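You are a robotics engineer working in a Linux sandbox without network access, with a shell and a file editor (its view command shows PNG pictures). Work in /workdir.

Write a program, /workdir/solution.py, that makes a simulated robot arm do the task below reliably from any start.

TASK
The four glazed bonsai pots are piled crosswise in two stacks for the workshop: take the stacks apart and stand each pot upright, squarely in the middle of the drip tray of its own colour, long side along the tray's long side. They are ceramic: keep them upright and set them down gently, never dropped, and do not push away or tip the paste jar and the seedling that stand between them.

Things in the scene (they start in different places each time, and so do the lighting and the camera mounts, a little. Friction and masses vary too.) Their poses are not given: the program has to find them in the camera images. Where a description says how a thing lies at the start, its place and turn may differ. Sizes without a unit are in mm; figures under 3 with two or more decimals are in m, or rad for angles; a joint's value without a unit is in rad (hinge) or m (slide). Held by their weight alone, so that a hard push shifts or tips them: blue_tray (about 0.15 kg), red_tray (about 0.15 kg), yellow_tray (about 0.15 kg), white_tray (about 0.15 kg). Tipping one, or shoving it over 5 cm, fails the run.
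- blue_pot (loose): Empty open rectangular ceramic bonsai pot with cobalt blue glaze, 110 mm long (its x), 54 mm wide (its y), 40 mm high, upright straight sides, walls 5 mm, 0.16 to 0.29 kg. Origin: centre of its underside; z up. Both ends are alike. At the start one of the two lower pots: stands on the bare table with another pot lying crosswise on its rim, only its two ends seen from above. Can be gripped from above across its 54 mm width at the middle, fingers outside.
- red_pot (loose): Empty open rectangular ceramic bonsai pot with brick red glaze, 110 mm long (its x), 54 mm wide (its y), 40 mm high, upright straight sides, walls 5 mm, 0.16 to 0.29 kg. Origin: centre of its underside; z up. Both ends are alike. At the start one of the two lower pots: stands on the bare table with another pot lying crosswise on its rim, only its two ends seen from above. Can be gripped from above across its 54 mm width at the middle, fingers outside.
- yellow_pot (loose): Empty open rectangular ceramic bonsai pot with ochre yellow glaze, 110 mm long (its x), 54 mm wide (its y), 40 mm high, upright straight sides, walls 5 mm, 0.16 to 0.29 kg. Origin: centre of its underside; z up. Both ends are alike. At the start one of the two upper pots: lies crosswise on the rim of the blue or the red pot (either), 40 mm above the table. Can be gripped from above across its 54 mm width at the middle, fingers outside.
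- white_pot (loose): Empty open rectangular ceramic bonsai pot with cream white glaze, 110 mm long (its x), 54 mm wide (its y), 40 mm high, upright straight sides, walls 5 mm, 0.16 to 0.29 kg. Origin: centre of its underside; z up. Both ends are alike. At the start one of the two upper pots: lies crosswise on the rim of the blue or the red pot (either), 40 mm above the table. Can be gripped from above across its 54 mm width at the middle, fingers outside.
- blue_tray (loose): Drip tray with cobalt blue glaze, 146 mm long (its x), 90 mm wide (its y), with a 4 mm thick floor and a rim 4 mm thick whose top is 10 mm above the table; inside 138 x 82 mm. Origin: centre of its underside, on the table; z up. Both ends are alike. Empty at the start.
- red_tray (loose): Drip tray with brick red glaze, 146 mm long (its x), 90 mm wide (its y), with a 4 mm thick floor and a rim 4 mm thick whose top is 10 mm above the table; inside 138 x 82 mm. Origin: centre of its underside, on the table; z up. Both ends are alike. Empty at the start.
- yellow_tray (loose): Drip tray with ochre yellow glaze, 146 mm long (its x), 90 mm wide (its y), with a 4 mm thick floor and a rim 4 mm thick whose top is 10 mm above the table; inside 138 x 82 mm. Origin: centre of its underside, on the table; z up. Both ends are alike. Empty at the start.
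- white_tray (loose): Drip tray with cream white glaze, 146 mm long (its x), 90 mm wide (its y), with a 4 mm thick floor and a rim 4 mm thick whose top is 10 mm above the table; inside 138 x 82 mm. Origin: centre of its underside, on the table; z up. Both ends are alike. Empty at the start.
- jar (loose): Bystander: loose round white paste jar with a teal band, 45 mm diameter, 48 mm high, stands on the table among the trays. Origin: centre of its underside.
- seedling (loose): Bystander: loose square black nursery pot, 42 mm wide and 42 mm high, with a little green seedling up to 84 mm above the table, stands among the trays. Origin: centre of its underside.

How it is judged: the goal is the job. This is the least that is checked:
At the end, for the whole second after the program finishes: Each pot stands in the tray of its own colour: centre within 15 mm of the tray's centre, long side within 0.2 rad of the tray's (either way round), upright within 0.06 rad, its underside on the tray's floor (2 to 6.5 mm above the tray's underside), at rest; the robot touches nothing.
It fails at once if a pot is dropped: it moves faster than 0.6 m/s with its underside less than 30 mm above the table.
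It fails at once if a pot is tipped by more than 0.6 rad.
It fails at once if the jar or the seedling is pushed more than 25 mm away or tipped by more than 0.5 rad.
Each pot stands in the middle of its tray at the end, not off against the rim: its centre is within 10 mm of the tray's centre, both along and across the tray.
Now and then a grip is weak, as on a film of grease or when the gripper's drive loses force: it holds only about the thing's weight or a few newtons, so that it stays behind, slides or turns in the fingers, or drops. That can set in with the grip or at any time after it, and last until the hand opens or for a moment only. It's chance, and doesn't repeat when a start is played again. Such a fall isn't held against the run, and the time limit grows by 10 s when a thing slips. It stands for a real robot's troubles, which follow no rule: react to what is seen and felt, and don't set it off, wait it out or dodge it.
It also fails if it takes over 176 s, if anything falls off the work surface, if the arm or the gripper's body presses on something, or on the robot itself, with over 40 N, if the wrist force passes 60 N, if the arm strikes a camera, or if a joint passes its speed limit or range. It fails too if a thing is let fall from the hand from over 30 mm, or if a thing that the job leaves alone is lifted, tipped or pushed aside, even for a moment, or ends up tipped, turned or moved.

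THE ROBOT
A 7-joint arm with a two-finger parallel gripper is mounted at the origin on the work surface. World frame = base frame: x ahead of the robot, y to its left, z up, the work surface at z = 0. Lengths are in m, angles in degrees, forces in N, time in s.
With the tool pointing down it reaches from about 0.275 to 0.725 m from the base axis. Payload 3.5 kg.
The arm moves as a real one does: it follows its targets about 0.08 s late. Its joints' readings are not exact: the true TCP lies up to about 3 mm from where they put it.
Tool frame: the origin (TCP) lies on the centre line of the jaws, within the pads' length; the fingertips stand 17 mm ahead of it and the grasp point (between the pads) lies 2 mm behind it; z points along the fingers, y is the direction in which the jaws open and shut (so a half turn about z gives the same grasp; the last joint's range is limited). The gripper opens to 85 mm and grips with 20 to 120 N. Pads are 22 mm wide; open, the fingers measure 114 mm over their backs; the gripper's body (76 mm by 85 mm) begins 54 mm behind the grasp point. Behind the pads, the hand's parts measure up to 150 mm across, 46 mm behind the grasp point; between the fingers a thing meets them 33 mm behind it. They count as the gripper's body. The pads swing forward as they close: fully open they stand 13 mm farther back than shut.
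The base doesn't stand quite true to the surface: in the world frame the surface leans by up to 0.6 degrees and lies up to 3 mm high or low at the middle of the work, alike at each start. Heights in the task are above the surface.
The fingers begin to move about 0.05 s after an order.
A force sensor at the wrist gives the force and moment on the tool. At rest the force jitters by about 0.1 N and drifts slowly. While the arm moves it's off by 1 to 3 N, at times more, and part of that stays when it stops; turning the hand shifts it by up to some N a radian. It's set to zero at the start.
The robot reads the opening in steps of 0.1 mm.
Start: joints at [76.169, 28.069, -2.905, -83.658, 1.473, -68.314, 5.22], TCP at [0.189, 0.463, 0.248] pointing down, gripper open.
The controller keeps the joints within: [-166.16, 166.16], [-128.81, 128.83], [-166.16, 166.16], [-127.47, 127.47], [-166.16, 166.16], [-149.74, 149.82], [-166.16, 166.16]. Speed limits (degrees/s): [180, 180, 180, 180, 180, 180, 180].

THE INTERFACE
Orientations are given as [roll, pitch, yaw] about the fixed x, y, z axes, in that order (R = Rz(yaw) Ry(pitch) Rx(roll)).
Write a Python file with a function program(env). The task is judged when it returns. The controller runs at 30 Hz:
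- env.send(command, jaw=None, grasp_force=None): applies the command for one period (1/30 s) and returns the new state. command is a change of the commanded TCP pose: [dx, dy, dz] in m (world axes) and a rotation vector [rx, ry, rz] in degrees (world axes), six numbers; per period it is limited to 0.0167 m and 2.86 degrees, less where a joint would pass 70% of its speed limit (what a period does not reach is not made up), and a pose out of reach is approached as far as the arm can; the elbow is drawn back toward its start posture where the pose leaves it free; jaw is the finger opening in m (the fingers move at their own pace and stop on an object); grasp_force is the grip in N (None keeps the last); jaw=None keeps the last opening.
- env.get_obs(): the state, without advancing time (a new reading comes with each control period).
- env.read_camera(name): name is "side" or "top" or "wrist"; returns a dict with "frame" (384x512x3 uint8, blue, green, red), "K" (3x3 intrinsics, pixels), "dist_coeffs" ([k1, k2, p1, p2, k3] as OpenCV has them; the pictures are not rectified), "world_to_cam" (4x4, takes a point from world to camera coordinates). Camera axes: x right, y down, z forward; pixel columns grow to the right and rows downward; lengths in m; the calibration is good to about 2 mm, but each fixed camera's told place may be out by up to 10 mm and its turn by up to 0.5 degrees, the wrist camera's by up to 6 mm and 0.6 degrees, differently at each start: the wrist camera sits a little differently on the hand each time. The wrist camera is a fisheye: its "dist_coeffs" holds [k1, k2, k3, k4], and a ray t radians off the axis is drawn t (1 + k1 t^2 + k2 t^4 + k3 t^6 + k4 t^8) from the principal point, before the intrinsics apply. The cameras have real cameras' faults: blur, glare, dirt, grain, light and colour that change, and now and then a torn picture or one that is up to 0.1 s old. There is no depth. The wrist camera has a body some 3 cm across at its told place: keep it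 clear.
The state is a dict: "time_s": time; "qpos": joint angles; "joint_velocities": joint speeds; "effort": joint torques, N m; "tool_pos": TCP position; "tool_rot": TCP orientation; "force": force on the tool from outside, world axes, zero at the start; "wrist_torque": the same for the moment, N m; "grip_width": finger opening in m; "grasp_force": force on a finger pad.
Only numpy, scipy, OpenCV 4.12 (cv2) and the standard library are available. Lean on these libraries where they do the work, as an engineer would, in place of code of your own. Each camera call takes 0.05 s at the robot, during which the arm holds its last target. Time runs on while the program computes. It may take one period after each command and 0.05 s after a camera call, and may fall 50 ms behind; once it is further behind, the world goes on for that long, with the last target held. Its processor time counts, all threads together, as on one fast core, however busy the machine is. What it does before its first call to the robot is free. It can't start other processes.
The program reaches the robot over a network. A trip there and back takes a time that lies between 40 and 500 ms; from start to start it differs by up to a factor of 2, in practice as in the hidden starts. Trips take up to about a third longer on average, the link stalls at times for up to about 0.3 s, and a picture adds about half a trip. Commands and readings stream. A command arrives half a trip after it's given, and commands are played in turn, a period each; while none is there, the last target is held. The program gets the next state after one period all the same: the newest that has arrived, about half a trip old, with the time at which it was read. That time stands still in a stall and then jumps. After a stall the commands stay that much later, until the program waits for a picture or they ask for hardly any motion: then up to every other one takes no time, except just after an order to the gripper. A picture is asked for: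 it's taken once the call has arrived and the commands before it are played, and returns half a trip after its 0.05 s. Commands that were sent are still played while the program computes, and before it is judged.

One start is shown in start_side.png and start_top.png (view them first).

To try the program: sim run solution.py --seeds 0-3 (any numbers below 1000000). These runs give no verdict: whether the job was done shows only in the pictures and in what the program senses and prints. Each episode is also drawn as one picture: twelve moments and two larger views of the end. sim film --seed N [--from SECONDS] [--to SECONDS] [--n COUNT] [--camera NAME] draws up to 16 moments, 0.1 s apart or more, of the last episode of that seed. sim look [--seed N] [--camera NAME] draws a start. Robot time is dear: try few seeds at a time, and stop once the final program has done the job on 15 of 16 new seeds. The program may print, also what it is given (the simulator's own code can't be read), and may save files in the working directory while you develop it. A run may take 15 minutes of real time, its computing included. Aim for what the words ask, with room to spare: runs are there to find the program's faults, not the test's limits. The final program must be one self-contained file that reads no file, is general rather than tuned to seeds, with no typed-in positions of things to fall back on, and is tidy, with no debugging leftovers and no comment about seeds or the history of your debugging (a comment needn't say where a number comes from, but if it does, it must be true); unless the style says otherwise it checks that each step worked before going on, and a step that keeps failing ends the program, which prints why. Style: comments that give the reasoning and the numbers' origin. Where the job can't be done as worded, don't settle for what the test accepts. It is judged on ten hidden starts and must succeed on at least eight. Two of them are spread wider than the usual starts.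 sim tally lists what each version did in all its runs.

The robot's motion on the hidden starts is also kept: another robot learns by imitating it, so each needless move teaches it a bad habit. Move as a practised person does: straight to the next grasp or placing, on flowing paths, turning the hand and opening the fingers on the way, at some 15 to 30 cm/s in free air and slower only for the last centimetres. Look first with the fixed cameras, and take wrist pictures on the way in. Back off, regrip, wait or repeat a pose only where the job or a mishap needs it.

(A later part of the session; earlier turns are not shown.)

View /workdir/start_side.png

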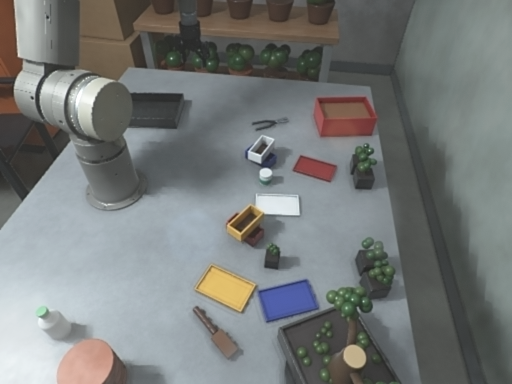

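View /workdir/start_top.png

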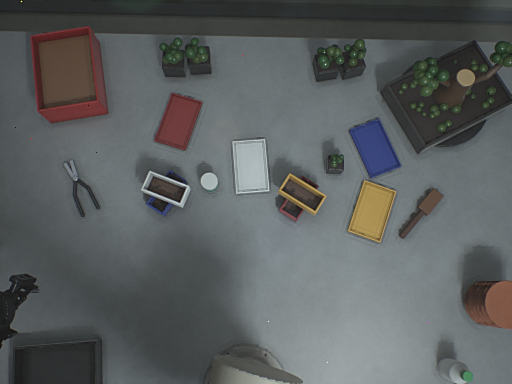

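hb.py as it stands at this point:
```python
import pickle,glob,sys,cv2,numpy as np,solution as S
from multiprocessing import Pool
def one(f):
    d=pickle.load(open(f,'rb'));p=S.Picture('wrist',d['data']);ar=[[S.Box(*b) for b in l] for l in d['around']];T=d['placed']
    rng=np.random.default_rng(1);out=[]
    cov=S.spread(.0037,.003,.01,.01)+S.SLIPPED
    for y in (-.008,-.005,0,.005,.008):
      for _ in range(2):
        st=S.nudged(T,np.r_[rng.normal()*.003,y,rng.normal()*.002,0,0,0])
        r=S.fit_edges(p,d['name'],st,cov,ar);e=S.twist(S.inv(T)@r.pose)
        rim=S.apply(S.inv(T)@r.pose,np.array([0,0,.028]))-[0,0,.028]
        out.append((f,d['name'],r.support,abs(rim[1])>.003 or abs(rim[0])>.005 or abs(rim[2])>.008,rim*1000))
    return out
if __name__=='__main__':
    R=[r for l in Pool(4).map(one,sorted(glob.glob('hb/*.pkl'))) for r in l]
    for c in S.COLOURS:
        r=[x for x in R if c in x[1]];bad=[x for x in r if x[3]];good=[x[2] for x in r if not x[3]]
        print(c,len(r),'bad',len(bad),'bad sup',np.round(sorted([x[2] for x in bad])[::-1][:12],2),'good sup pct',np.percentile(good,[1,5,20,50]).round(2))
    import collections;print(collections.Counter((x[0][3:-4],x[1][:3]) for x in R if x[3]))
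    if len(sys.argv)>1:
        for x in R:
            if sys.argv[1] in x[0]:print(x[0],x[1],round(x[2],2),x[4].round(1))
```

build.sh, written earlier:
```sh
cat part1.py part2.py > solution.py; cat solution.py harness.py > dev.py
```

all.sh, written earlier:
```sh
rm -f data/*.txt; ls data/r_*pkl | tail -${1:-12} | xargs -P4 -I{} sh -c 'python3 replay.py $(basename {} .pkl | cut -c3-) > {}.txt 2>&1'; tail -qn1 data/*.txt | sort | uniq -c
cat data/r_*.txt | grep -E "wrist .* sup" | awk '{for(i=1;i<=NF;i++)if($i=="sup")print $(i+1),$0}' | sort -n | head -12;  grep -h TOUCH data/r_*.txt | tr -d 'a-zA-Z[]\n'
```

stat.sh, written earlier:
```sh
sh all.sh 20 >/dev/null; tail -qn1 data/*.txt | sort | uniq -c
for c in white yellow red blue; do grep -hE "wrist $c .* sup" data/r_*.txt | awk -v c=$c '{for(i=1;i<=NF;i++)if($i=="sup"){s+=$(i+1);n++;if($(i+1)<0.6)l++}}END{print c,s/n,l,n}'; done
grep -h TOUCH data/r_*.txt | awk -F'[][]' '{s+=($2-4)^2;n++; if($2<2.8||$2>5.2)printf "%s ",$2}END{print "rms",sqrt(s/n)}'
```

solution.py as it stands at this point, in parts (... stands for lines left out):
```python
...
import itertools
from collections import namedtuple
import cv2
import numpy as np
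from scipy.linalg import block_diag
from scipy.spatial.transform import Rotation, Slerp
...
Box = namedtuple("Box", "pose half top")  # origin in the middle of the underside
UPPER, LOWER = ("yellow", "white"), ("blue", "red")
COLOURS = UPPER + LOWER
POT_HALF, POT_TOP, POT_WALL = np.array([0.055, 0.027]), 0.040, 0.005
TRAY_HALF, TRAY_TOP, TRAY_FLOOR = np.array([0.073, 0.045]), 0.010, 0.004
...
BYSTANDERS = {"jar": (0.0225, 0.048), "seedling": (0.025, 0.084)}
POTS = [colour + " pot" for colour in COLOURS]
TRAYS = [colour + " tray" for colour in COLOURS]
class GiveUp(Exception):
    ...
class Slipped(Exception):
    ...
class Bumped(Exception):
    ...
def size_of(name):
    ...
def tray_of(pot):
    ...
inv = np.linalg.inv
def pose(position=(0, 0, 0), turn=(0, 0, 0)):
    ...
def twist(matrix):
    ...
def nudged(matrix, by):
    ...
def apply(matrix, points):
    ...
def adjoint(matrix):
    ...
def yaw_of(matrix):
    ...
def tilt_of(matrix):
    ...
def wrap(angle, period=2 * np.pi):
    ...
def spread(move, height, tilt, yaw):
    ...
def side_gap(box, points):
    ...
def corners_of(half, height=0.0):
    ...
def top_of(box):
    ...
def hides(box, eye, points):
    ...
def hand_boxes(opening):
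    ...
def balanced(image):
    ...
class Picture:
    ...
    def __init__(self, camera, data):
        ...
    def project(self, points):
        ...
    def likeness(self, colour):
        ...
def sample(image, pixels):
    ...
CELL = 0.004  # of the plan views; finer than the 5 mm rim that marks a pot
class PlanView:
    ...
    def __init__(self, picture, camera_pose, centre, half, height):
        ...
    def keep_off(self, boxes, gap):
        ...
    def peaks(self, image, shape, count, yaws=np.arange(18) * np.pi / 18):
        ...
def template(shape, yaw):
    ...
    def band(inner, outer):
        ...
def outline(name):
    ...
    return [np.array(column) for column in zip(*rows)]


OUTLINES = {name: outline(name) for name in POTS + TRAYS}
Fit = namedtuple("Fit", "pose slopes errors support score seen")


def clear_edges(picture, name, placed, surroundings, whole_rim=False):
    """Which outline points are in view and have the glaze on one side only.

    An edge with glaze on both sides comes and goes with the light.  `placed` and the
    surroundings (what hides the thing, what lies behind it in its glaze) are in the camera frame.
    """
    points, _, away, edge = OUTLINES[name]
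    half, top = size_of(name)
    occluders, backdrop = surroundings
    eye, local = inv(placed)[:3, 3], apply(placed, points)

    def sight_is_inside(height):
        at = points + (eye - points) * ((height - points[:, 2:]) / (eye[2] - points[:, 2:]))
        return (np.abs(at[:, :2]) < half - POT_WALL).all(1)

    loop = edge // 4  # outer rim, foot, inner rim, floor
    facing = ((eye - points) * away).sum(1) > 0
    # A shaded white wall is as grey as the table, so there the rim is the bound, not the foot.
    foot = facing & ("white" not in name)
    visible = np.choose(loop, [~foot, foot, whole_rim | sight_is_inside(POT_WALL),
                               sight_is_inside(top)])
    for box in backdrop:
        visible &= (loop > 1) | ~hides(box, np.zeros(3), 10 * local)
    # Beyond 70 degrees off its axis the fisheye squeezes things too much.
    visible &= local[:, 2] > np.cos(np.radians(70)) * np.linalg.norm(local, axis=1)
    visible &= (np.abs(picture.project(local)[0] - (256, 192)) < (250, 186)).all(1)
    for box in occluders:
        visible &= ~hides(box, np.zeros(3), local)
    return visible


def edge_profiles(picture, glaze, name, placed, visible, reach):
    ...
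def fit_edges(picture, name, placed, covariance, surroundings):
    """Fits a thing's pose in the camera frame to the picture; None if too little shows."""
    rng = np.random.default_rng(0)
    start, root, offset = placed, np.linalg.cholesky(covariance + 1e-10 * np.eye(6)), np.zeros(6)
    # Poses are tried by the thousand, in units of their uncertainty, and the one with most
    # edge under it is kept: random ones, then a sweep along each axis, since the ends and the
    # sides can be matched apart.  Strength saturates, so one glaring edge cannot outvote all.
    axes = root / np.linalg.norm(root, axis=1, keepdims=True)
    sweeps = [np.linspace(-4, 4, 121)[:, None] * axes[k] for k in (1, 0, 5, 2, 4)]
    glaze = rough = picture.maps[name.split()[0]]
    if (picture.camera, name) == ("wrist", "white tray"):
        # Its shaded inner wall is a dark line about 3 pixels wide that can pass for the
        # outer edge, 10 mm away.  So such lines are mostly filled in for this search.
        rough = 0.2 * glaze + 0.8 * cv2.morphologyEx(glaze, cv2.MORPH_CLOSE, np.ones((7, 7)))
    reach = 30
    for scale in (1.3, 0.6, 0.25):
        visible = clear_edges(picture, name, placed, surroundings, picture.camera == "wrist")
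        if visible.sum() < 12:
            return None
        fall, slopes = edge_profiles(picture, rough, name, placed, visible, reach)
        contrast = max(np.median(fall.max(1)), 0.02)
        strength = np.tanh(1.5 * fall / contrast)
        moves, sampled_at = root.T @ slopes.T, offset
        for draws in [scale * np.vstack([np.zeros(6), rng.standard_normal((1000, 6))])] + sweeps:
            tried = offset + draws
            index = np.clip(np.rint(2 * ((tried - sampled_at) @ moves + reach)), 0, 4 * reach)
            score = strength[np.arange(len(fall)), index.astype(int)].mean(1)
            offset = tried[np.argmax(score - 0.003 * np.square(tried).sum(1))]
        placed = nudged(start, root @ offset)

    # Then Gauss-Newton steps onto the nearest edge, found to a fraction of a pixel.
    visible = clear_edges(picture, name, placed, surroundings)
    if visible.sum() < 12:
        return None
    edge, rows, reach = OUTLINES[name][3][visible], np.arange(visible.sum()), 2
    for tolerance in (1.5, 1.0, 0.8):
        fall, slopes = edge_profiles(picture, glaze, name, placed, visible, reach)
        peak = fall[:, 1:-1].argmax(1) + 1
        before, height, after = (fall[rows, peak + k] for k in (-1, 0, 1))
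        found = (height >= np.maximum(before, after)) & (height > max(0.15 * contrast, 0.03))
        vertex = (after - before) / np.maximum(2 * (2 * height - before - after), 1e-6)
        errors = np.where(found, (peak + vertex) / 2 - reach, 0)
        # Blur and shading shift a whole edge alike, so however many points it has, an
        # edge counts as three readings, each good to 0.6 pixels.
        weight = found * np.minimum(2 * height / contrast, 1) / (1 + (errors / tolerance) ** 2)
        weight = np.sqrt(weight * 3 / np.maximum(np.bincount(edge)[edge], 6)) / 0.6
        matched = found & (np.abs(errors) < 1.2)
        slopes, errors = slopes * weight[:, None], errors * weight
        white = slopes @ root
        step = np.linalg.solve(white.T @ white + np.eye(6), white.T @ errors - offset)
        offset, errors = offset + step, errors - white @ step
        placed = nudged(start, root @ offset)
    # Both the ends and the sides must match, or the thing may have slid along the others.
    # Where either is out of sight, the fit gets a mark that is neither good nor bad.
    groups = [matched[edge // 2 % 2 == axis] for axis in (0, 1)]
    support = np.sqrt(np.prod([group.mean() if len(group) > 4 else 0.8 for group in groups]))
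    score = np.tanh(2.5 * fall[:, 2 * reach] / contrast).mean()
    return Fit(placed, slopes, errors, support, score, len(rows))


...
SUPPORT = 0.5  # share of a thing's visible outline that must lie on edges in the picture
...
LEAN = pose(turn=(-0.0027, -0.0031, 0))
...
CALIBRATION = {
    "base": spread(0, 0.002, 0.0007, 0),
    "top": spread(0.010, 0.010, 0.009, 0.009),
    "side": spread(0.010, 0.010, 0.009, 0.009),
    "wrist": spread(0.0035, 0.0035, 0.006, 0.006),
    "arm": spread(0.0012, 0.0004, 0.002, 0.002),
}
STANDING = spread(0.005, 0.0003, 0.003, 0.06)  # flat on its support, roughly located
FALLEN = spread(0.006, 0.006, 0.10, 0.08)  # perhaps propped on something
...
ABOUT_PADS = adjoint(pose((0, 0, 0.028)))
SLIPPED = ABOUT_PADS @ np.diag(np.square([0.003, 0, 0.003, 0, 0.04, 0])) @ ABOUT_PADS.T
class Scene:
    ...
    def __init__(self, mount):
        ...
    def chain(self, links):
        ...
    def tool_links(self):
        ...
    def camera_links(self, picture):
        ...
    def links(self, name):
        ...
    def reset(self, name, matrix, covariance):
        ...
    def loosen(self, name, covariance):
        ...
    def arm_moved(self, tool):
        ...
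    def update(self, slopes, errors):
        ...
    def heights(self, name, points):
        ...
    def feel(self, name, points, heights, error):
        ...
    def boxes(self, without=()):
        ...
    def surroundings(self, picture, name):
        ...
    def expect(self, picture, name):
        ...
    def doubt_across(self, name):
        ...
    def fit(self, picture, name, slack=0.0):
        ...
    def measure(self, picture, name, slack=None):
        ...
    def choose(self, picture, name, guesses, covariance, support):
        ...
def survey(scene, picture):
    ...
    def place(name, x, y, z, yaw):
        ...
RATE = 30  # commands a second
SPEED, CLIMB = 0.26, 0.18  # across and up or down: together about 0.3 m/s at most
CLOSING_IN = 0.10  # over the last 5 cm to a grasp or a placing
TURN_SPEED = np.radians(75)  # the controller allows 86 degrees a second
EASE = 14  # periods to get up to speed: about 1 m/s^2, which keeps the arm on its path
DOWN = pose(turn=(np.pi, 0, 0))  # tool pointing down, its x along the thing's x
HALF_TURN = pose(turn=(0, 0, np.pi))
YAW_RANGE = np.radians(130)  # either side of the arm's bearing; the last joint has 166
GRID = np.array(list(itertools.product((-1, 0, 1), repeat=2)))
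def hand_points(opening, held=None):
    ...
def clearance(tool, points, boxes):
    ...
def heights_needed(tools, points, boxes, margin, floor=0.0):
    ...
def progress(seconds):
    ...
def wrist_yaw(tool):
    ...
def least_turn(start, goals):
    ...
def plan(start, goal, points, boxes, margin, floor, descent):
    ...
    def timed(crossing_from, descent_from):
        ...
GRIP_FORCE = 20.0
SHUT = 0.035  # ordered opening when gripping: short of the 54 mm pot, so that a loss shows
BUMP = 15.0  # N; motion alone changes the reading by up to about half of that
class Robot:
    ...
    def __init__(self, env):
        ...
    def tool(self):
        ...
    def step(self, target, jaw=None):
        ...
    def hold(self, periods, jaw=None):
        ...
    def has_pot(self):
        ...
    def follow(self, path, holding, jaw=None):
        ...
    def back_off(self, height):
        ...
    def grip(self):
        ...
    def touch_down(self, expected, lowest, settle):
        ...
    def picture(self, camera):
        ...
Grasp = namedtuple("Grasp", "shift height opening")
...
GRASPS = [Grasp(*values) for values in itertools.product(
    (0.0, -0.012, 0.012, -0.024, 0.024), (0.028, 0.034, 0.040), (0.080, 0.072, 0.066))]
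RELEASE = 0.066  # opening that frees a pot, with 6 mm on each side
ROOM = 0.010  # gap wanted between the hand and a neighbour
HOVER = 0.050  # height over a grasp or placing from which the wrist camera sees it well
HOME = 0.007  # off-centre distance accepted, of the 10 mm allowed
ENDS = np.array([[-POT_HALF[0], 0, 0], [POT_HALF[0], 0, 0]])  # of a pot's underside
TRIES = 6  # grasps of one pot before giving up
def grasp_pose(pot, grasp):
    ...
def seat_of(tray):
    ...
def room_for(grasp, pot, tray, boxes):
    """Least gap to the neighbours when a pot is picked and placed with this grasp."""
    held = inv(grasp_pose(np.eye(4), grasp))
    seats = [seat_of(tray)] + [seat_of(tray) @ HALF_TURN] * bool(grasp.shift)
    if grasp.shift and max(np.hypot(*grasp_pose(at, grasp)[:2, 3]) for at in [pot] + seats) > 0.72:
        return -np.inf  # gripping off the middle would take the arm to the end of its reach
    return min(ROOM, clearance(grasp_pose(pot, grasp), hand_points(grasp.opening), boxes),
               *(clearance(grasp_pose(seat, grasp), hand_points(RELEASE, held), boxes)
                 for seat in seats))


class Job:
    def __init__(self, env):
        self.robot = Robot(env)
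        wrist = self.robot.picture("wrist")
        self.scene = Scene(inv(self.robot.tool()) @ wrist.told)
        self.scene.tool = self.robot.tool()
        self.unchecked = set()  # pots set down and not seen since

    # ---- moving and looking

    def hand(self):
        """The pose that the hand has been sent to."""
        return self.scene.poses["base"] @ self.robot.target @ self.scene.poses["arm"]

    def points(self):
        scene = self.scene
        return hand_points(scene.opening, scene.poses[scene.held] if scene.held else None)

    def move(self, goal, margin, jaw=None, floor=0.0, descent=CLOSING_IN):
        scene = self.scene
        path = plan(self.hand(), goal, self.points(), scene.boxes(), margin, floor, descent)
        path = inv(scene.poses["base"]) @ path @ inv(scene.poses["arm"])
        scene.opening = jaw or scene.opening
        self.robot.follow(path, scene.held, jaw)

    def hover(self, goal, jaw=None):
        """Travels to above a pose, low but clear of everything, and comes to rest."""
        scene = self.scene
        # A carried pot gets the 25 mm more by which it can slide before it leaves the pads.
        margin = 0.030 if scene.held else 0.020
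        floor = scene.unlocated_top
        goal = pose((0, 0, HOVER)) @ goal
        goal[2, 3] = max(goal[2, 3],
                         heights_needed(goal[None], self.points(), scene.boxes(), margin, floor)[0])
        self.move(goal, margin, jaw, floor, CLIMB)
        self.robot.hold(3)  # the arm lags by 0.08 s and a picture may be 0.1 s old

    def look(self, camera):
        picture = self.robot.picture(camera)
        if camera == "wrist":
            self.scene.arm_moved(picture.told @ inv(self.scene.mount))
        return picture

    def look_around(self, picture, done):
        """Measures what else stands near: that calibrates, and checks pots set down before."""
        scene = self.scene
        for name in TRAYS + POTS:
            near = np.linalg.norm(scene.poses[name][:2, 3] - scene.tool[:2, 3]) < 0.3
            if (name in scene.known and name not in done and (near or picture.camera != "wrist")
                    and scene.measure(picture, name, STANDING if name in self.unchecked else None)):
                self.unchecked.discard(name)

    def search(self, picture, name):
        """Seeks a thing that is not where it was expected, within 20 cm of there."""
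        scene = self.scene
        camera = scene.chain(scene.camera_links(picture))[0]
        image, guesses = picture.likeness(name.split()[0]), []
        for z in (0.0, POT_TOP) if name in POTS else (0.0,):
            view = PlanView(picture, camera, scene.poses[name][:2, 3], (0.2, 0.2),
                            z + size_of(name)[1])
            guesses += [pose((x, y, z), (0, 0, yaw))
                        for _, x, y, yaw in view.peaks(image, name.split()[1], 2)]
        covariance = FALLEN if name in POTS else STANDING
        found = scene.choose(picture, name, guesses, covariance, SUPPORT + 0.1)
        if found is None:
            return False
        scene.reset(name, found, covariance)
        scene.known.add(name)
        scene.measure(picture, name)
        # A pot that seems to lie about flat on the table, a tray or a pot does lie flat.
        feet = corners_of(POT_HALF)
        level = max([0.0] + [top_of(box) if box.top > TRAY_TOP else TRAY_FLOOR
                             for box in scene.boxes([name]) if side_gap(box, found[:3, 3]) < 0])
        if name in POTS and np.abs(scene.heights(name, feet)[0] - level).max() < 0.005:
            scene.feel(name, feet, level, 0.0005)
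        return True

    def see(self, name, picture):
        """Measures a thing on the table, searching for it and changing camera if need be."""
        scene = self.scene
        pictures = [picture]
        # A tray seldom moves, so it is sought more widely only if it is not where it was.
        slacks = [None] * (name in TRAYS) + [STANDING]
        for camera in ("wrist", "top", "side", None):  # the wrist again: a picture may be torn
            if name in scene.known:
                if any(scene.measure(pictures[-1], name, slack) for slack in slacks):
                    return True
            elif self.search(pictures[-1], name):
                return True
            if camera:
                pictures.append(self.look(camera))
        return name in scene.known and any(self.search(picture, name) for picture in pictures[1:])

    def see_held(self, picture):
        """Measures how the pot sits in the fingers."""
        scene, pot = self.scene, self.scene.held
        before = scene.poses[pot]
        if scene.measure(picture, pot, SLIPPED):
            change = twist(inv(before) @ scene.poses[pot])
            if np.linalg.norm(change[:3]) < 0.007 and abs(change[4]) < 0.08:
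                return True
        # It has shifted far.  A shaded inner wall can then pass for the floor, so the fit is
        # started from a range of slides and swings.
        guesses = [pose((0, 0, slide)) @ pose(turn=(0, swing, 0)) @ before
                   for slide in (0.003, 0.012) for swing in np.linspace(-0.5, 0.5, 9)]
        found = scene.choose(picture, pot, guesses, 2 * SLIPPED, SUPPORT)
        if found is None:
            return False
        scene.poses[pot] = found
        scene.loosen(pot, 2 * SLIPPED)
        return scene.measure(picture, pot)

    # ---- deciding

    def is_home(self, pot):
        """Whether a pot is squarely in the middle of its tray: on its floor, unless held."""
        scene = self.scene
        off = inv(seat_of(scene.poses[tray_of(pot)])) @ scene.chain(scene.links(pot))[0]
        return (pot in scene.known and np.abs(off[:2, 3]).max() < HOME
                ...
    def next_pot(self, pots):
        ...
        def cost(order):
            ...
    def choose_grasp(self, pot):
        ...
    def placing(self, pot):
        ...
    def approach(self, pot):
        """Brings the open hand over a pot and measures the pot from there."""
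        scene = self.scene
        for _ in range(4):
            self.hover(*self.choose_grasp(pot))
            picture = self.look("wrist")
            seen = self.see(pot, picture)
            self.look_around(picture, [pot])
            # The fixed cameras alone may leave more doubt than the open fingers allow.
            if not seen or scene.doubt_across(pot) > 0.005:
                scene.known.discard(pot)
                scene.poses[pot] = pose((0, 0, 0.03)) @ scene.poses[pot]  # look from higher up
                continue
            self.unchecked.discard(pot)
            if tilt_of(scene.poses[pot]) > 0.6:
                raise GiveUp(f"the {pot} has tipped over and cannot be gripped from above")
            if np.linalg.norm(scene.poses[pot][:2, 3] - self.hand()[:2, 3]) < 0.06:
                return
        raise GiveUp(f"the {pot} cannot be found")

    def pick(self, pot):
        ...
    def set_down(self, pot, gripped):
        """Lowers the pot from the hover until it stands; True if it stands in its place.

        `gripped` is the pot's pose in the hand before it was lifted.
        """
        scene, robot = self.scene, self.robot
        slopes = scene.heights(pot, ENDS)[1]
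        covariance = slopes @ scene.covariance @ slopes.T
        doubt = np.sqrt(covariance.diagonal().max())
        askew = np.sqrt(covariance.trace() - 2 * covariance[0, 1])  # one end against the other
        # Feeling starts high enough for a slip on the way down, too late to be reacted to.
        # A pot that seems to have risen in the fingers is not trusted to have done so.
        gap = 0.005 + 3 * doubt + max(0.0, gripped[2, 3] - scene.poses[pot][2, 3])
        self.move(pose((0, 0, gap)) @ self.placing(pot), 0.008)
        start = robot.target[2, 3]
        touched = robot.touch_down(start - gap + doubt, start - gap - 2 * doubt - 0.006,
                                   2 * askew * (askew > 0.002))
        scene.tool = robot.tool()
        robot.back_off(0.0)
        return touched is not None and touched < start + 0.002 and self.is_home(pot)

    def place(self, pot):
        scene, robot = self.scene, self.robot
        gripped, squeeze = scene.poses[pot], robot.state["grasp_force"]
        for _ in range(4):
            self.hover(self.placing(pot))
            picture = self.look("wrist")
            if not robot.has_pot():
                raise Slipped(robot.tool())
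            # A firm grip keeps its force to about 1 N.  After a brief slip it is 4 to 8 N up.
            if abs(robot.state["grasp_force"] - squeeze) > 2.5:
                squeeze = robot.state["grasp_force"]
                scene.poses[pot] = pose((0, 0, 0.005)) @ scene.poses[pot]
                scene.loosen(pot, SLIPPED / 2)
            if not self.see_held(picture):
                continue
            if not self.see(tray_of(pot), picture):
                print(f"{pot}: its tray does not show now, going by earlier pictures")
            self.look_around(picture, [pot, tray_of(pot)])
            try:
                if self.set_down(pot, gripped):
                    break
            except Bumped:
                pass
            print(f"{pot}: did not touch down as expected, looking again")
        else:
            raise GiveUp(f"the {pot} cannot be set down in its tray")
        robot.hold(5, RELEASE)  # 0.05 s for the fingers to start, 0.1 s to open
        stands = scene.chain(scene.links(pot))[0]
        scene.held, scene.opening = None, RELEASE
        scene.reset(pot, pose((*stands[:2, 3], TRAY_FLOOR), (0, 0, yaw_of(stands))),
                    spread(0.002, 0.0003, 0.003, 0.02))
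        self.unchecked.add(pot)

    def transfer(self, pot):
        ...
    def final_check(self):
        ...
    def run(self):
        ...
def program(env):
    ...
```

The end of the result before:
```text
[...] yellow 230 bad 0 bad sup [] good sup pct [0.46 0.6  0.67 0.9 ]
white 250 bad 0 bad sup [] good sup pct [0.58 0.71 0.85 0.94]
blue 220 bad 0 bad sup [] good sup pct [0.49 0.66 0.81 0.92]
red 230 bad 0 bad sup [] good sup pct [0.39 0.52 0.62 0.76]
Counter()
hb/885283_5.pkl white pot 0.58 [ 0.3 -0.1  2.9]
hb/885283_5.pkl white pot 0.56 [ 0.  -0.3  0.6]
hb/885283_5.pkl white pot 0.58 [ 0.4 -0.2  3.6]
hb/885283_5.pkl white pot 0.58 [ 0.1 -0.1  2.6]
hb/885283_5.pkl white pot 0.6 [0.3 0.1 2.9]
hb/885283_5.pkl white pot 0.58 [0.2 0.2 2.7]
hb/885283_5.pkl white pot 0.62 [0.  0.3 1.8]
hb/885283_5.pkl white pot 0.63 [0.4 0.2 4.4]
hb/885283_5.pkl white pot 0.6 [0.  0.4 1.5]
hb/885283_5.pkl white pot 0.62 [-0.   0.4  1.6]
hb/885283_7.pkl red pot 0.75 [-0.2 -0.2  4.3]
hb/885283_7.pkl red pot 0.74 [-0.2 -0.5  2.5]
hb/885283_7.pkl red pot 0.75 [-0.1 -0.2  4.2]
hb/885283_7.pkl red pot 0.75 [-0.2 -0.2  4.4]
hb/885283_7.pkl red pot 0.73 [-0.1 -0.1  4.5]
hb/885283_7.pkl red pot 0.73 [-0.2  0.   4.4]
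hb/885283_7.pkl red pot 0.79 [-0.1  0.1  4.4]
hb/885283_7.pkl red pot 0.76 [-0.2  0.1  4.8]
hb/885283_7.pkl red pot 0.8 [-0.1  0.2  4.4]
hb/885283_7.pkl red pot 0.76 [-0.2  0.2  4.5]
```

```bash
cd /workdir && export OMP_NUM_THREADS=1; python3 - <<'E'
import pickle,glob,numpy as np,solution as S,cv2
rows=[]
for f in sorted(glob.glob('hb/*.pkl')):
    d=pickle.load(open(f,'rb'))
    if 'white' not in d['name']:continue
    p=S.Picture('wrist',d['data']);im=cv2.GaussianBlur(d['data']['frame'].astype(np.float32),(0,0),.7);b,g,r=S.balanced(im- 25 * np.log(1 - im / 258))
    c=p.project(d['placed'][:3,3])[0][0].astype(int);sl=np.s_[c[1]-55:c[1]+35,c[0]-35:c[0]+50]
    w=p.maps['white'];ch=(b-r)/(r+.15)
    rows.append(np.vstack([d['data']['frame'][sl]]+[cv2.cvtColor(np.clip(x[sl],0,255).astype(np.uint8),8) for x in (w*150,ch*300+180,(w+ch)*120+60)]))
rows=rows[:23]+rows[-1:] if len(rows)>24 else rows
cv2.imwrite('v.png',cv2.resize(np.vstack([np.hstack(rows[:12]),np.hstack(rows[12:24])]),None,fx=2,fy=2))
E
```

View /workdir/v.png

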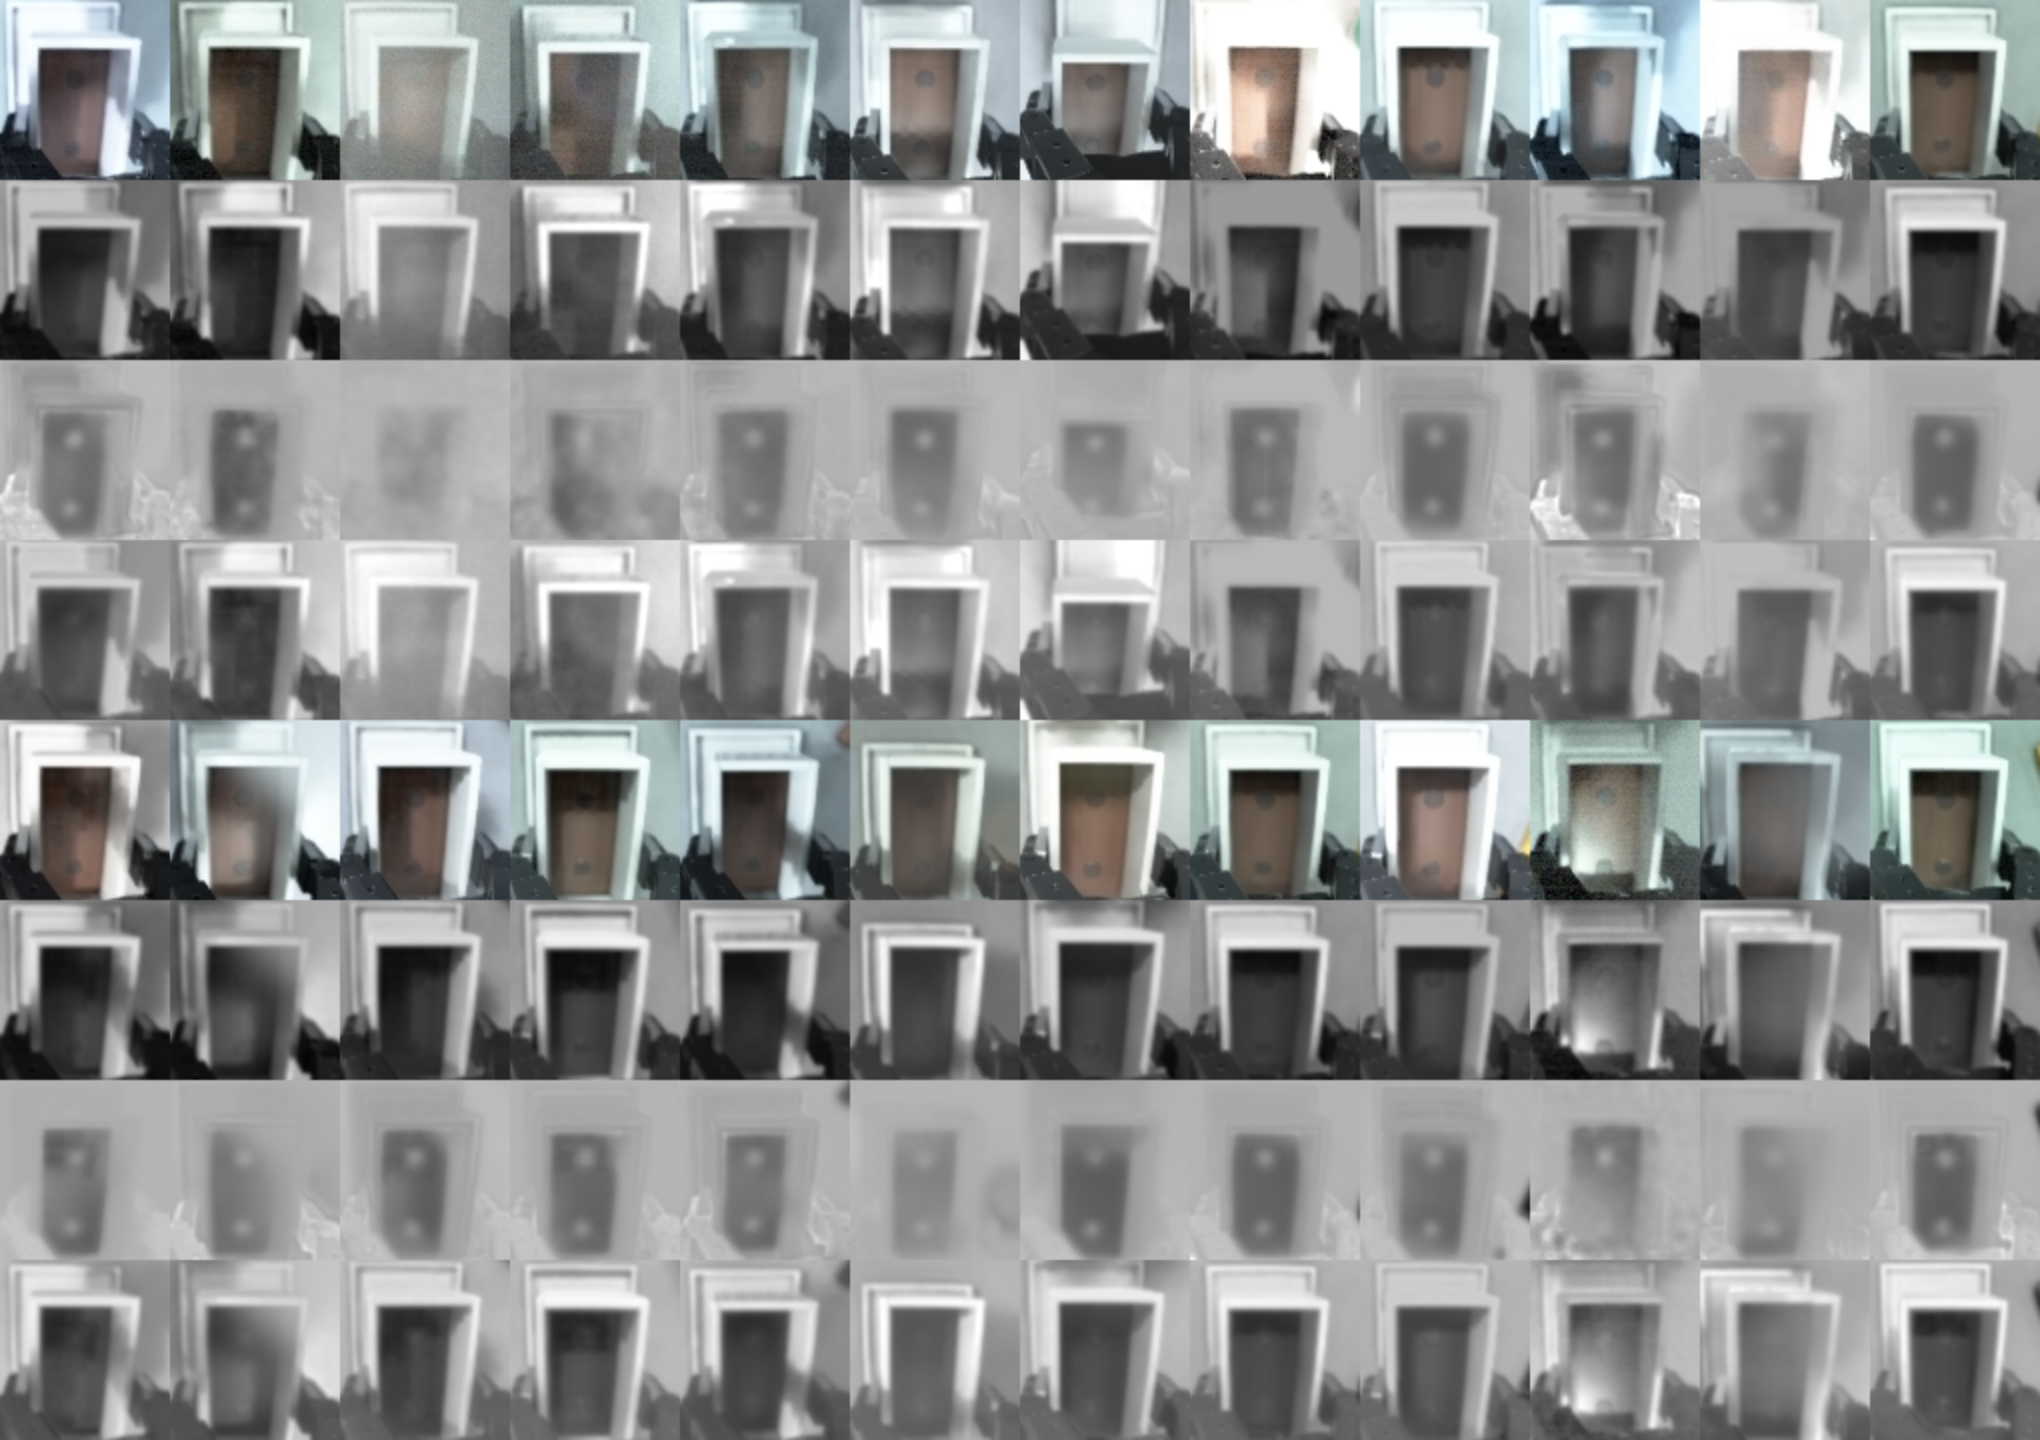

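```bash
cd /workdir && export OMP_NUM_THREADS=1; cp p1.bak part1.py; cp part2.py p2.bak; python3 - <<'E'
s=open('part1.py').read()
def rep(a,b):
    global s
    assert s.count(a)==1,a
    s=s.replace(a,b)
rep("def clear_edges(picture, name, placed, surroundings):","def clear_edges(picture, name, placed, surroundings, whole_rim=False):")
rep('''    An edge with glaze on both sides comes and goes with the light.  `placed` and the
    surroundings (what hides the thing, what lies behind it in its glaze) are in the camera frame.
''','''    An edge with glaze on both sides comes and goes with the light; `whole_rim` takes those
    inside the rim all the same.  `placed` and the surroundings (what hides the thing, what
    lies behind it in its glaze) are in the camera frame.
''')
rep("    visible = np.choose(loop, [~foot, foot, sight_is_inside(POT_WALL), sight_is_inside(top)])",
"    inner_rim = whole_rim | sight_is_inside(POT_WALL)\n    visible = np.choose(loop, [~foot, foot, inner_rim, sight_is_inside(top)])")
rep('''    reach = 30
''','''    # The white pot's rim over a shaded inner wall would pass for the edge of its floor,
    # unless that rim is part of the search too.
    whole_rim = (picture.camera, name) == ("wrist", "white pot")
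    reach = 30
''')
rep('''        visible = clear_edges(picture, name, placed, surroundings)
        if visible.sum() < 12:
            return None
        fall, slopes = edge_profiles(picture, rough''','''        visible = clear_edges(picture, name, placed, surroundings, whole_rim)
        if visible.sum() < 12:
            return None
        fall, slopes = edge_profiles(picture, rough''')
open('part1.py','w').write(s)
s=open('part2.py').read()
a=s.index("        # It has shifted far.");b=s.index("    # ---- deciding")
s=s[:a]+'''        # It has shifted far.  A shaded inner wall can then pass for the floor, so the fit is
        # started from a range of slides and swings.
        guesses = [pose((0, 0, slide)) @ pose(turn=(0, swing, 0)) @ before
                   for slide in (0.003, 0.012) for swing in np.linspace(-0.5, 0.5, 9)]
        doubt = 2 * SLIPPED + spread(0.005, 0, 0, 0)
        found = scene.choose(picture, pot, guesses, doubt, SUPPORT + 0.1)
        # With its underside 50 mm ahead of the TCP, a pot would be off the fingertips.
        if found is None or found[2, 3] > POT_TOP + 0.010:
            scene.poses[pot] = before
            return False
        # The pads keep a pot centred, so if it seems not to be, the camera's mount is wrong.
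        if abs(found[1, 3]) > 0.003:
            scene.loosen("wrist", 2 * CALIBRATION["wrist"])
        scene.poses[pot] = pose((0, -found[1, 3], 0)) @ found
        scene.loosen(pot, 2 * SLIPPED)
        return scene.measure(picture, pot)

'''+s[b:]
rep('''        # A pot that seems to have risen in the fingers is not trusted to have done so.
        gap = 0.005 + 3 * doubt + max(0.0, gripped[2, 3] - scene.poses[pot][2, 3])
''','''        # A slide seen in the fingers may be a misreading, so the range covers no slide too.
        slide = scene.poses[pot][2, 3] - gripped[2, 3]
        gap = 0.005 + 3 * doubt + max(0.0, -slide)
        beyond = 0.006 + 2 * doubt + max(0.0, slide)
''')
rep('''start - gap - 2 * doubt - 0.006,''','''start - gap - beyond,''')
rep('''        for _ in range(4):
            self.hover(self.placing(pot))
''','''        for attempt in range(4):
            self.hover(self.placing(pot))
''')
rep('''            if not self.see_held(picture):
                continue
''','''            if not self.see_held(picture):
                if attempt == 0:  # the picture may be torn
                    continue
                print(f"{pot}: its place in the fingers does not show, going by touch")
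                scene.loosen(pot, SLIPPED)
''')
open('part2.py','w').write(s)
E
sh build.sh; python3 hb.py; python3 replay.py 8926885283 | cut -c1-190; sh stat.sh
echo --- without whole_rim; sed -i 's/whole_rim = (picture.camera/whole_rim = False and (picture.camera/' solution.py; python3 replay.py 8926885283 | cut -c1-190; sh build.sh; python3 held.py | tail
```

```text
yellow 230 bad 0 bad sup [] good sup pct [0.58 0.67 0.8  0.92]
white 250 bad 0 bad sup [] good sup pct [0.58 0.71 0.85 0.94]
blue 220 bad 0 bad sup [] good sup pct [0.65 0.66 0.86 0.94]
red 230 bad 0 bad sup [] good sup pct [0.55 0.63 0.76 0.89]
Counter()
t 0.0 [] base [ 0.2 -2.7 -3. ] wrist [0. 0. 0. 0. 0. 0.] arm [0. 0. 0. 0. 0. 0.] held 
   wrist white pot  True sup 1.00 n 82 innov [ 2.4 -3.5  1.4 -3.2  1.4  5.4] rms 1.42 
t 5.8 ['white pot'] base [-0.2 -2.6 -3. ] wrist [-1.7  0.8  1.6  1.9 -2.1 -1.1] arm [-0.1 -0.2  0.   0.2  0.2 -0.1] held 
   wrist white pot HELD True sup 0.72 n 32 innov [ 0.5  2.6  2.8 -0.5  0.5  2.5] rms 1.49 
TRAY white tray sd [ 1.9  1.9 10.3] innov [1.  0.1 3.4] True 1.00 27
t 9.3 ['white pot', 'white tray'] base [-0.1 -2.5 -3. ] wrist [ 0.9  1.4  1.3  4.9 -3.6  1.2] arm [-0.4 -0.1 -0.1  0.3  0.4  0.5] held [ 0.4 -0.1 26.9 -0.6  1.6 -2.8]
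TOUCH white pot [4.5]
Stopped: log ends.
     17 All four pots stand in their trays.
      3 Stopped: log ends.
white 0.89875  56
yellow 0.866852 1 54
red 0.837843 3 51
blue 0.863958 3 48
8.2 11.6 6.9 2. 0.7 2.2 1.2 1.5 1.9 8.8 rms 1.42487
--- without whole_rim
t 0.0 [] base [ 0.2 -2.7 -3. ] wrist [0. 0. 0. 0. 0. 0.] arm [0. 0. 0. 0. 0. 0.] held 
   wrist white pot  True sup 1.00 n 82 innov [ 2.4 -3.5  1.3 -3.1  1.4  4.8] rms 1.40 
t 5.8 ['white pot'] base [-0.2 -2.6 -3. ] wrist [-1.7  0.8  1.6  1.9 -2.2 -1.2] arm [-0.1 -0.2  0.   0.2  0.2 -0.1] held 
   wrist white pot HELD True sup 0.51 n 29 innov [ 1.  -8.   4.1 -1.8 -4.7  1.3] rms 0.80 
TRAY white tray sd [ 1.9  1.9 10.3] innov [3.5 1.6 4.7] True 1.00 29
t 9.3 ['white pot', 'white tray'] base [-0.1 -2.6 -3. ] wrist [-9.9  1.7  1.4  5.4 -5.3  4.4] arm [-1.5  0.6 -0.2  0.1  0.3  0.8] held [ 0.2  0.4 26.8 -1.5  2.   1.9]
TOUCH white pot [4.6]
   wrist red pot  True sup 0.89 n 89 innov [-10.8  -7.6  -0.4   1.6   0.3   7.9] rms 2.89 LOOSE
t 14.0 ['red pot'] base [-0.1 -2.6 -3. ] wrist [-9.7  1.8  1.3  5.2 -5.4  3.9] arm [-0.6  0.4 -0.1  0.2 -0.1  0. ] held 
   wrist red pot HELD False sup 0.49 n 37 innov [ -3.6   1.9 -13.9  -4.4  36.3   2. ] rms 2.23 
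TRAY red tray sd [ 4.4  2.1 13.5] innov [ -1.1  -7.8 -12.3] True 0.84 19
t 18.5 ['red pot', 'red tray'] base [-0.3 -2.5 -3. ] wrist [  1.3   1.3  -0.3  -0.4 -14.   11.7] arm [ 0.1 -2.8 -0.   0.9 -0.2  0.4] held [ -2.6  -0.6  27.2   0.2 -53.2  -3.3]
Stopped: log ends.
white [11.6, 38.6, 177.7] True [ 3.2 30.  12.1] [1.1 0.9 8.6] true sup 0.96 est sup 0.71
blue [-10.9, 38.1, -251] True [-0.5 29.2  0.9] [1.1 0.9 9.9] true sup 0.91 est sup 0.68
yellow [-14, 37.4, -329] True [ 2.  27.5  0.9] [1.1 1.  9.9] true sup 0.71 est sup 0.63
white [8.7, 31.2, 255] True [  4.8  33.3 224.1] [ 1.5  1.5 11.7] true sup 0.68 est sup 0.7
```

```bash
cd /workdir && grep -H TOUCH data/r_*.txt | awk -F'[][]' '$2<2.8||$2>5.2'; for f in $(grep -lE "TOUCH.*\[(11|8)\." data/r_*txt); do echo $f; grep -E -B6 "TOUCH.*\[(11|8)\." $f | cut -c1-200; done
```

```text
data/r_1799220998154284619.pkl.txt:TOUCH white pot [8.2]
data/r_1799220998206528821.pkl.txt:TOUCH yellow pot [11.6]
data/r_1799221035654615677.pkl.txt:TOUCH yellow pot [6.9]
data/r_1799221037008587625.pkl.txt:TOUCH blue pot [2.]
data/r_1799221050145417460.pkl.txt:TOUCH blue pot [0.7]
data/r_1799221826676880588.pkl.txt:TOUCH yellow pot [2.2]
data/r_1799221826678840881.pkl.txt:TOUCH blue pot [1.2]
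data/r_1799221826709362614.pkl.txt:TOUCH red pot [1.5]
data/r_1799221868194089440.pkl.txt:TOUCH red pot [1.9]
data/r_1799222668441708220.pkl.txt:TOUCH white pot [8.8]
data/r_1799220998154284619.pkl.txt
t 0.0 [] base [-0.2 -2.7 -3.1] wrist [0. 0. 0. 0. 0. 0.] arm [0. 0. 0. 0. 0. 0.] held 
   wrist white pot  True sup 1.00 n 70 innov [-23.8  -5.6   2.6  -1.4   5.1  -5.1] rms 1.52 
t 4.5 ['white pot'] base [-1.1 -2.7 -3.1] wrist [ -3.3 -10.5  -0.2   6.7   3.6   3.2] arm [ 1.2 -0.4  0.  -0.6  0.3  0.3] held 
   wrist white pot HELD True sup 0.91 n 33 innov [ 0.2 -0.2 -0.4 -1.1 -3.3 -1.4] rms 1.19 
TRAY white tray sd [ 3.1  2.7 11.9] innov [-10.4  10.1  -6.3] True 1.00 29
t 8.8 ['white pot', 'white tray'] base [-1.2 -2.7 -3.1] wrist [-3.7 -5.2  1.5  1.2  3.6  1. ] arm [-0.8 -1.5  0.   0.4 -0.1 -1.3] held [-17.3  -0.2  29.   -1.6   0.8  -0.6]
TOUCH white pot [8.2]
data/r_1799220998206528821.pkl.txt
t 0.0 [] base [-0.  -2.7 -3.1] wrist [0. 0. 0. 0. 0. 0.] arm [0. 0. 0. 0. 0. 0.] held 
   wrist yellow pot  True sup 0.71 n 80 innov [-6.2 12.5  0.7  2.6  5.8  4.1] rms 3.01 
t 5.2 ['yellow pot'] base [ 0.2 -2.6 -3. ] wrist [ 5.9 -2.3 -1.4  7.4 -4.7  0.8] arm [ 0.3  0.7 -0.   0.7  0.7  0.3] held 
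   wrist yellow pot HELD False sup 0.47 n 48 innov [ 1.5 -4.1 -0.3 -0.7  3.   1.3] rms 0.79 
TRAY yellow tray sd [ 5.2  3.1 15.4] innov [-6.6  4.6 -3.6] True 0.89 17
t 9.4 ['yellow pot', 'yellow tray'] base [ 0.3 -2.5 -3.1] wrist [  2.6   4.2  -0.5  17.6 -13.2  -6.4] arm [-0.4 -0.5 -0.   0.5  0.6 -0.3] held [  -7.2   -0.1   24.9    0.8 -235.5    0.4]
TOUCH yellow pot [11.6]
data/r_1799222668441708220.pkl.txt
t 0.0 [] base [ 0.2 -2.7 -3.1] wrist [0. 0. 0. 0. 0. 0.] arm [0. 0. 0. 0. 0. 0.] held 
   wrist white pot  True sup 0.80 n 80 innov [-9.5 -2.   2.8 -0.9  3.9  7.4] rms 2.71 
t 4.2 ['white pot'] base [-0.2 -2.7 -3. ] wrist [-0.5 -4.5  0.3  6.2 -4.2  3.3] arm [ 0.5 -0.1  0.   0.3  0.5  0.5] held 
   wrist white pot HELD True sup 0.83 n 46 innov [-1.2 -3.8 -4.5 -3.5 -5.1  3.5] rms 1.56 
TRAY white tray sd [ 4.   2.9 11.8] innov [ 0.3  0.9 -1.1] True 1.00 27
t 9.0 ['white pot', 'white tray'] base [-0.1 -2.7 -3. ] wrist [-3.  -6.  -0.6  1.6 -5.1  7.4] arm [-0.   0.5  0.1 -0.3 -0.6  0.8] held [ 1.4  0.2 29.  -5.   2.4 -3.7]
TOUCH white pot [8.8]
```

```bash
cd /workdir && export OMP_NUM_THREADS=1; python3 - <<'E'
s=open('part2.py').read()
a=s.index("    def see_held");b=s.index("    # ---- deciding")
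s=s[:a]+'''    def see_held(self, picture):
        """Measures how the pot sits in the fingers."""
        scene, pot = self.scene, self.scene.held
        if scene.measure(picture, pot, SLIPPED):
            return True
        # It may have slid far.  A wide swing is not sought: gripped above its centre of mass
        # the pot hangs level, and a shaded inner wall is easily misread as a swing.
        guesses = [pose((0, 0, slide)) @ scene.poses[pot] for slide in (0.0, 0.008, 0.016)]
        found = scene.choose(picture, pot, guesses, SLIPPED + spread(0.005, 0, 0, 0), SUPPORT)
        # With its underside 50 mm ahead of the TCP, a pot would be off the fingertips.
        if found is None or found[2, 3] > POT_TOP + 0.010:
            return False
        # The pads keep a pot centred, so if it seems not to be, the camera's mount is wrong.
        if abs(found[1, 3]) > 0.003:
            scene.loosen("wrist", CALIBRATION["wrist"])
        scene.poses[pot] = pose((0, -found[1, 3], 0)) @ found
        scene.loosen(pot, SLIPPED)
        return scene.measure(picture, pot)

'''+s[b:]
open('part2.py','w').write(s)
E
sh build.sh; sed -i 's/all.sh 20/all.sh 25/' stat.sh; sh stat.sh; grep -h "HELD False" -A4 data/r_*txt | cut -c1-200; grep -h "HELD.*LOOSE" data/r_*txt;  python3 held.py; echo --- without whole_rim; sed -i 's/whole_rim = (picture.camera/whole_rim = False and (picture.camera/' solution.py; python3 replay.py 8926885283 | cut -c1-190|tail -5; sh build.sh; grep -h "^t .*held \[" data/r_*txt | sed 's/.*held//' | tr -d '[]' | awk '{if($5>30||$5<-30)print}'
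```

```text
     21 All four pots stand in their trays.
      4 Stopped: log ends.
white 0.892319 1 69
yellow 0.869565 1 69
red 0.858095 2 63
blue 0.878333 3 60
5.9 6.8 8.2 6.9 2. 0.7 2.2 1.2 1.5 1.9 8.8 rms 1.08263
   wrist yellow pot HELD False sup 0.47 n 48 innov [ 1.5 -4.1 -0.3 -0.7  3.   1.3] rms 0.79 
yellow pot: slipped out of the fingers
Stopped: log ends.
white [11.6, 38.6, 177.7] True [ 3.2 30.  12.1] [1.1 0.9 8.6] true sup 0.96 est sup 0.71
blue [-10.9, 38.1, -251] True [-0.5 29.2  0.9] [1.1 0.9 9.9] true sup 0.91 est sup 0.68
yellow [-14, 37.4, -329] True [ 2.  27.5  0.9] [1.1 1.  9.9] true sup 0.71 est sup 0.63
white [8.7, 31.2, 255] True [12.1 29.6 72.7] [ 1.3  1.7 15.7] true sup 0.68 est sup 0.66
--- without whole_rim
t 14.0 ['red pot'] base [-0.1 -2.6 -3. ] wrist [-9.7  1.8  1.3  5.2 -5.4  3.9] arm [-0.6  0.4 -0.1  0.2 -0.1  0. ] held 
   wrist red pot HELD False sup 0.49 n 37 innov [ -3.6   1.9 -13.9  -4.4  36.3   2. ] rms 2.23 
TRAY red tray sd [ 3.6  2.1 12.3] innov [-0.8 -6.7 -9.9] True 0.86 18
t 18.5 ['red pot', 'red tray'] base [-0.1 -2.4 -2.9] wrist [ -0.1   0.2   1.3  -0.4 -11.7  11.3] arm [ 0.2 -3.1 -0.1  1.2 -0.4  0.4] held [ 1.1 -0.7 32.8 -0.  19.8 -7.3]
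Stopped: log ends.
```

```bash
cd /workdir && export OMP_NUM_THREADS=1; python3 - <<'E'
import pickle,glob,cv2,numpy as np,solution as S
ims=[]
for f in sorted(glob.glob('hb/*.pkl')):
    d=pickle.load(open(f,'rb'));p=S.Picture('wrist',d['data']);ar=[[S.Box(*b) for b in l] for l in d['around']]
    r=S.fit_edges(p,d['name'],d['placed'],S.spread(.002,.002,.01,.01)+S.SLIPPED,ar)
    if r.support<.7 or '528821_5' in f:
        im=cv2.resize(d['data']['frame'],None,fx=4,fy=4,interpolation=2);v=S.clear_edges(p,d['name'],r.pose,ar)
        for x in p.project(S.apply(r.pose,S.OUTLINES[d['name']][0][v]))[0]:cv2.circle(im,tuple(((x+.5)*4).astype(int)),2,(0,255,0),-1)
        c=(p.project(r.pose[:3,3])[0][0]*4).astype(int);im=im[c[1]-260:c[1]+160,c[0]-160:c[0]+220].copy();cv2.putText(im,'%s %.2f'%(f[3:-4],r.support),(5,20),0,.7,(0,0,255),2);ims.append(im)
ims+=[ims[0]*0]*4
cv2.imwrite('v.png',np.vstack([np.hstack(ims[i:i+5]) for i in range(0,len(ims)-4,5)]))
E
```

View /workdir/v.png

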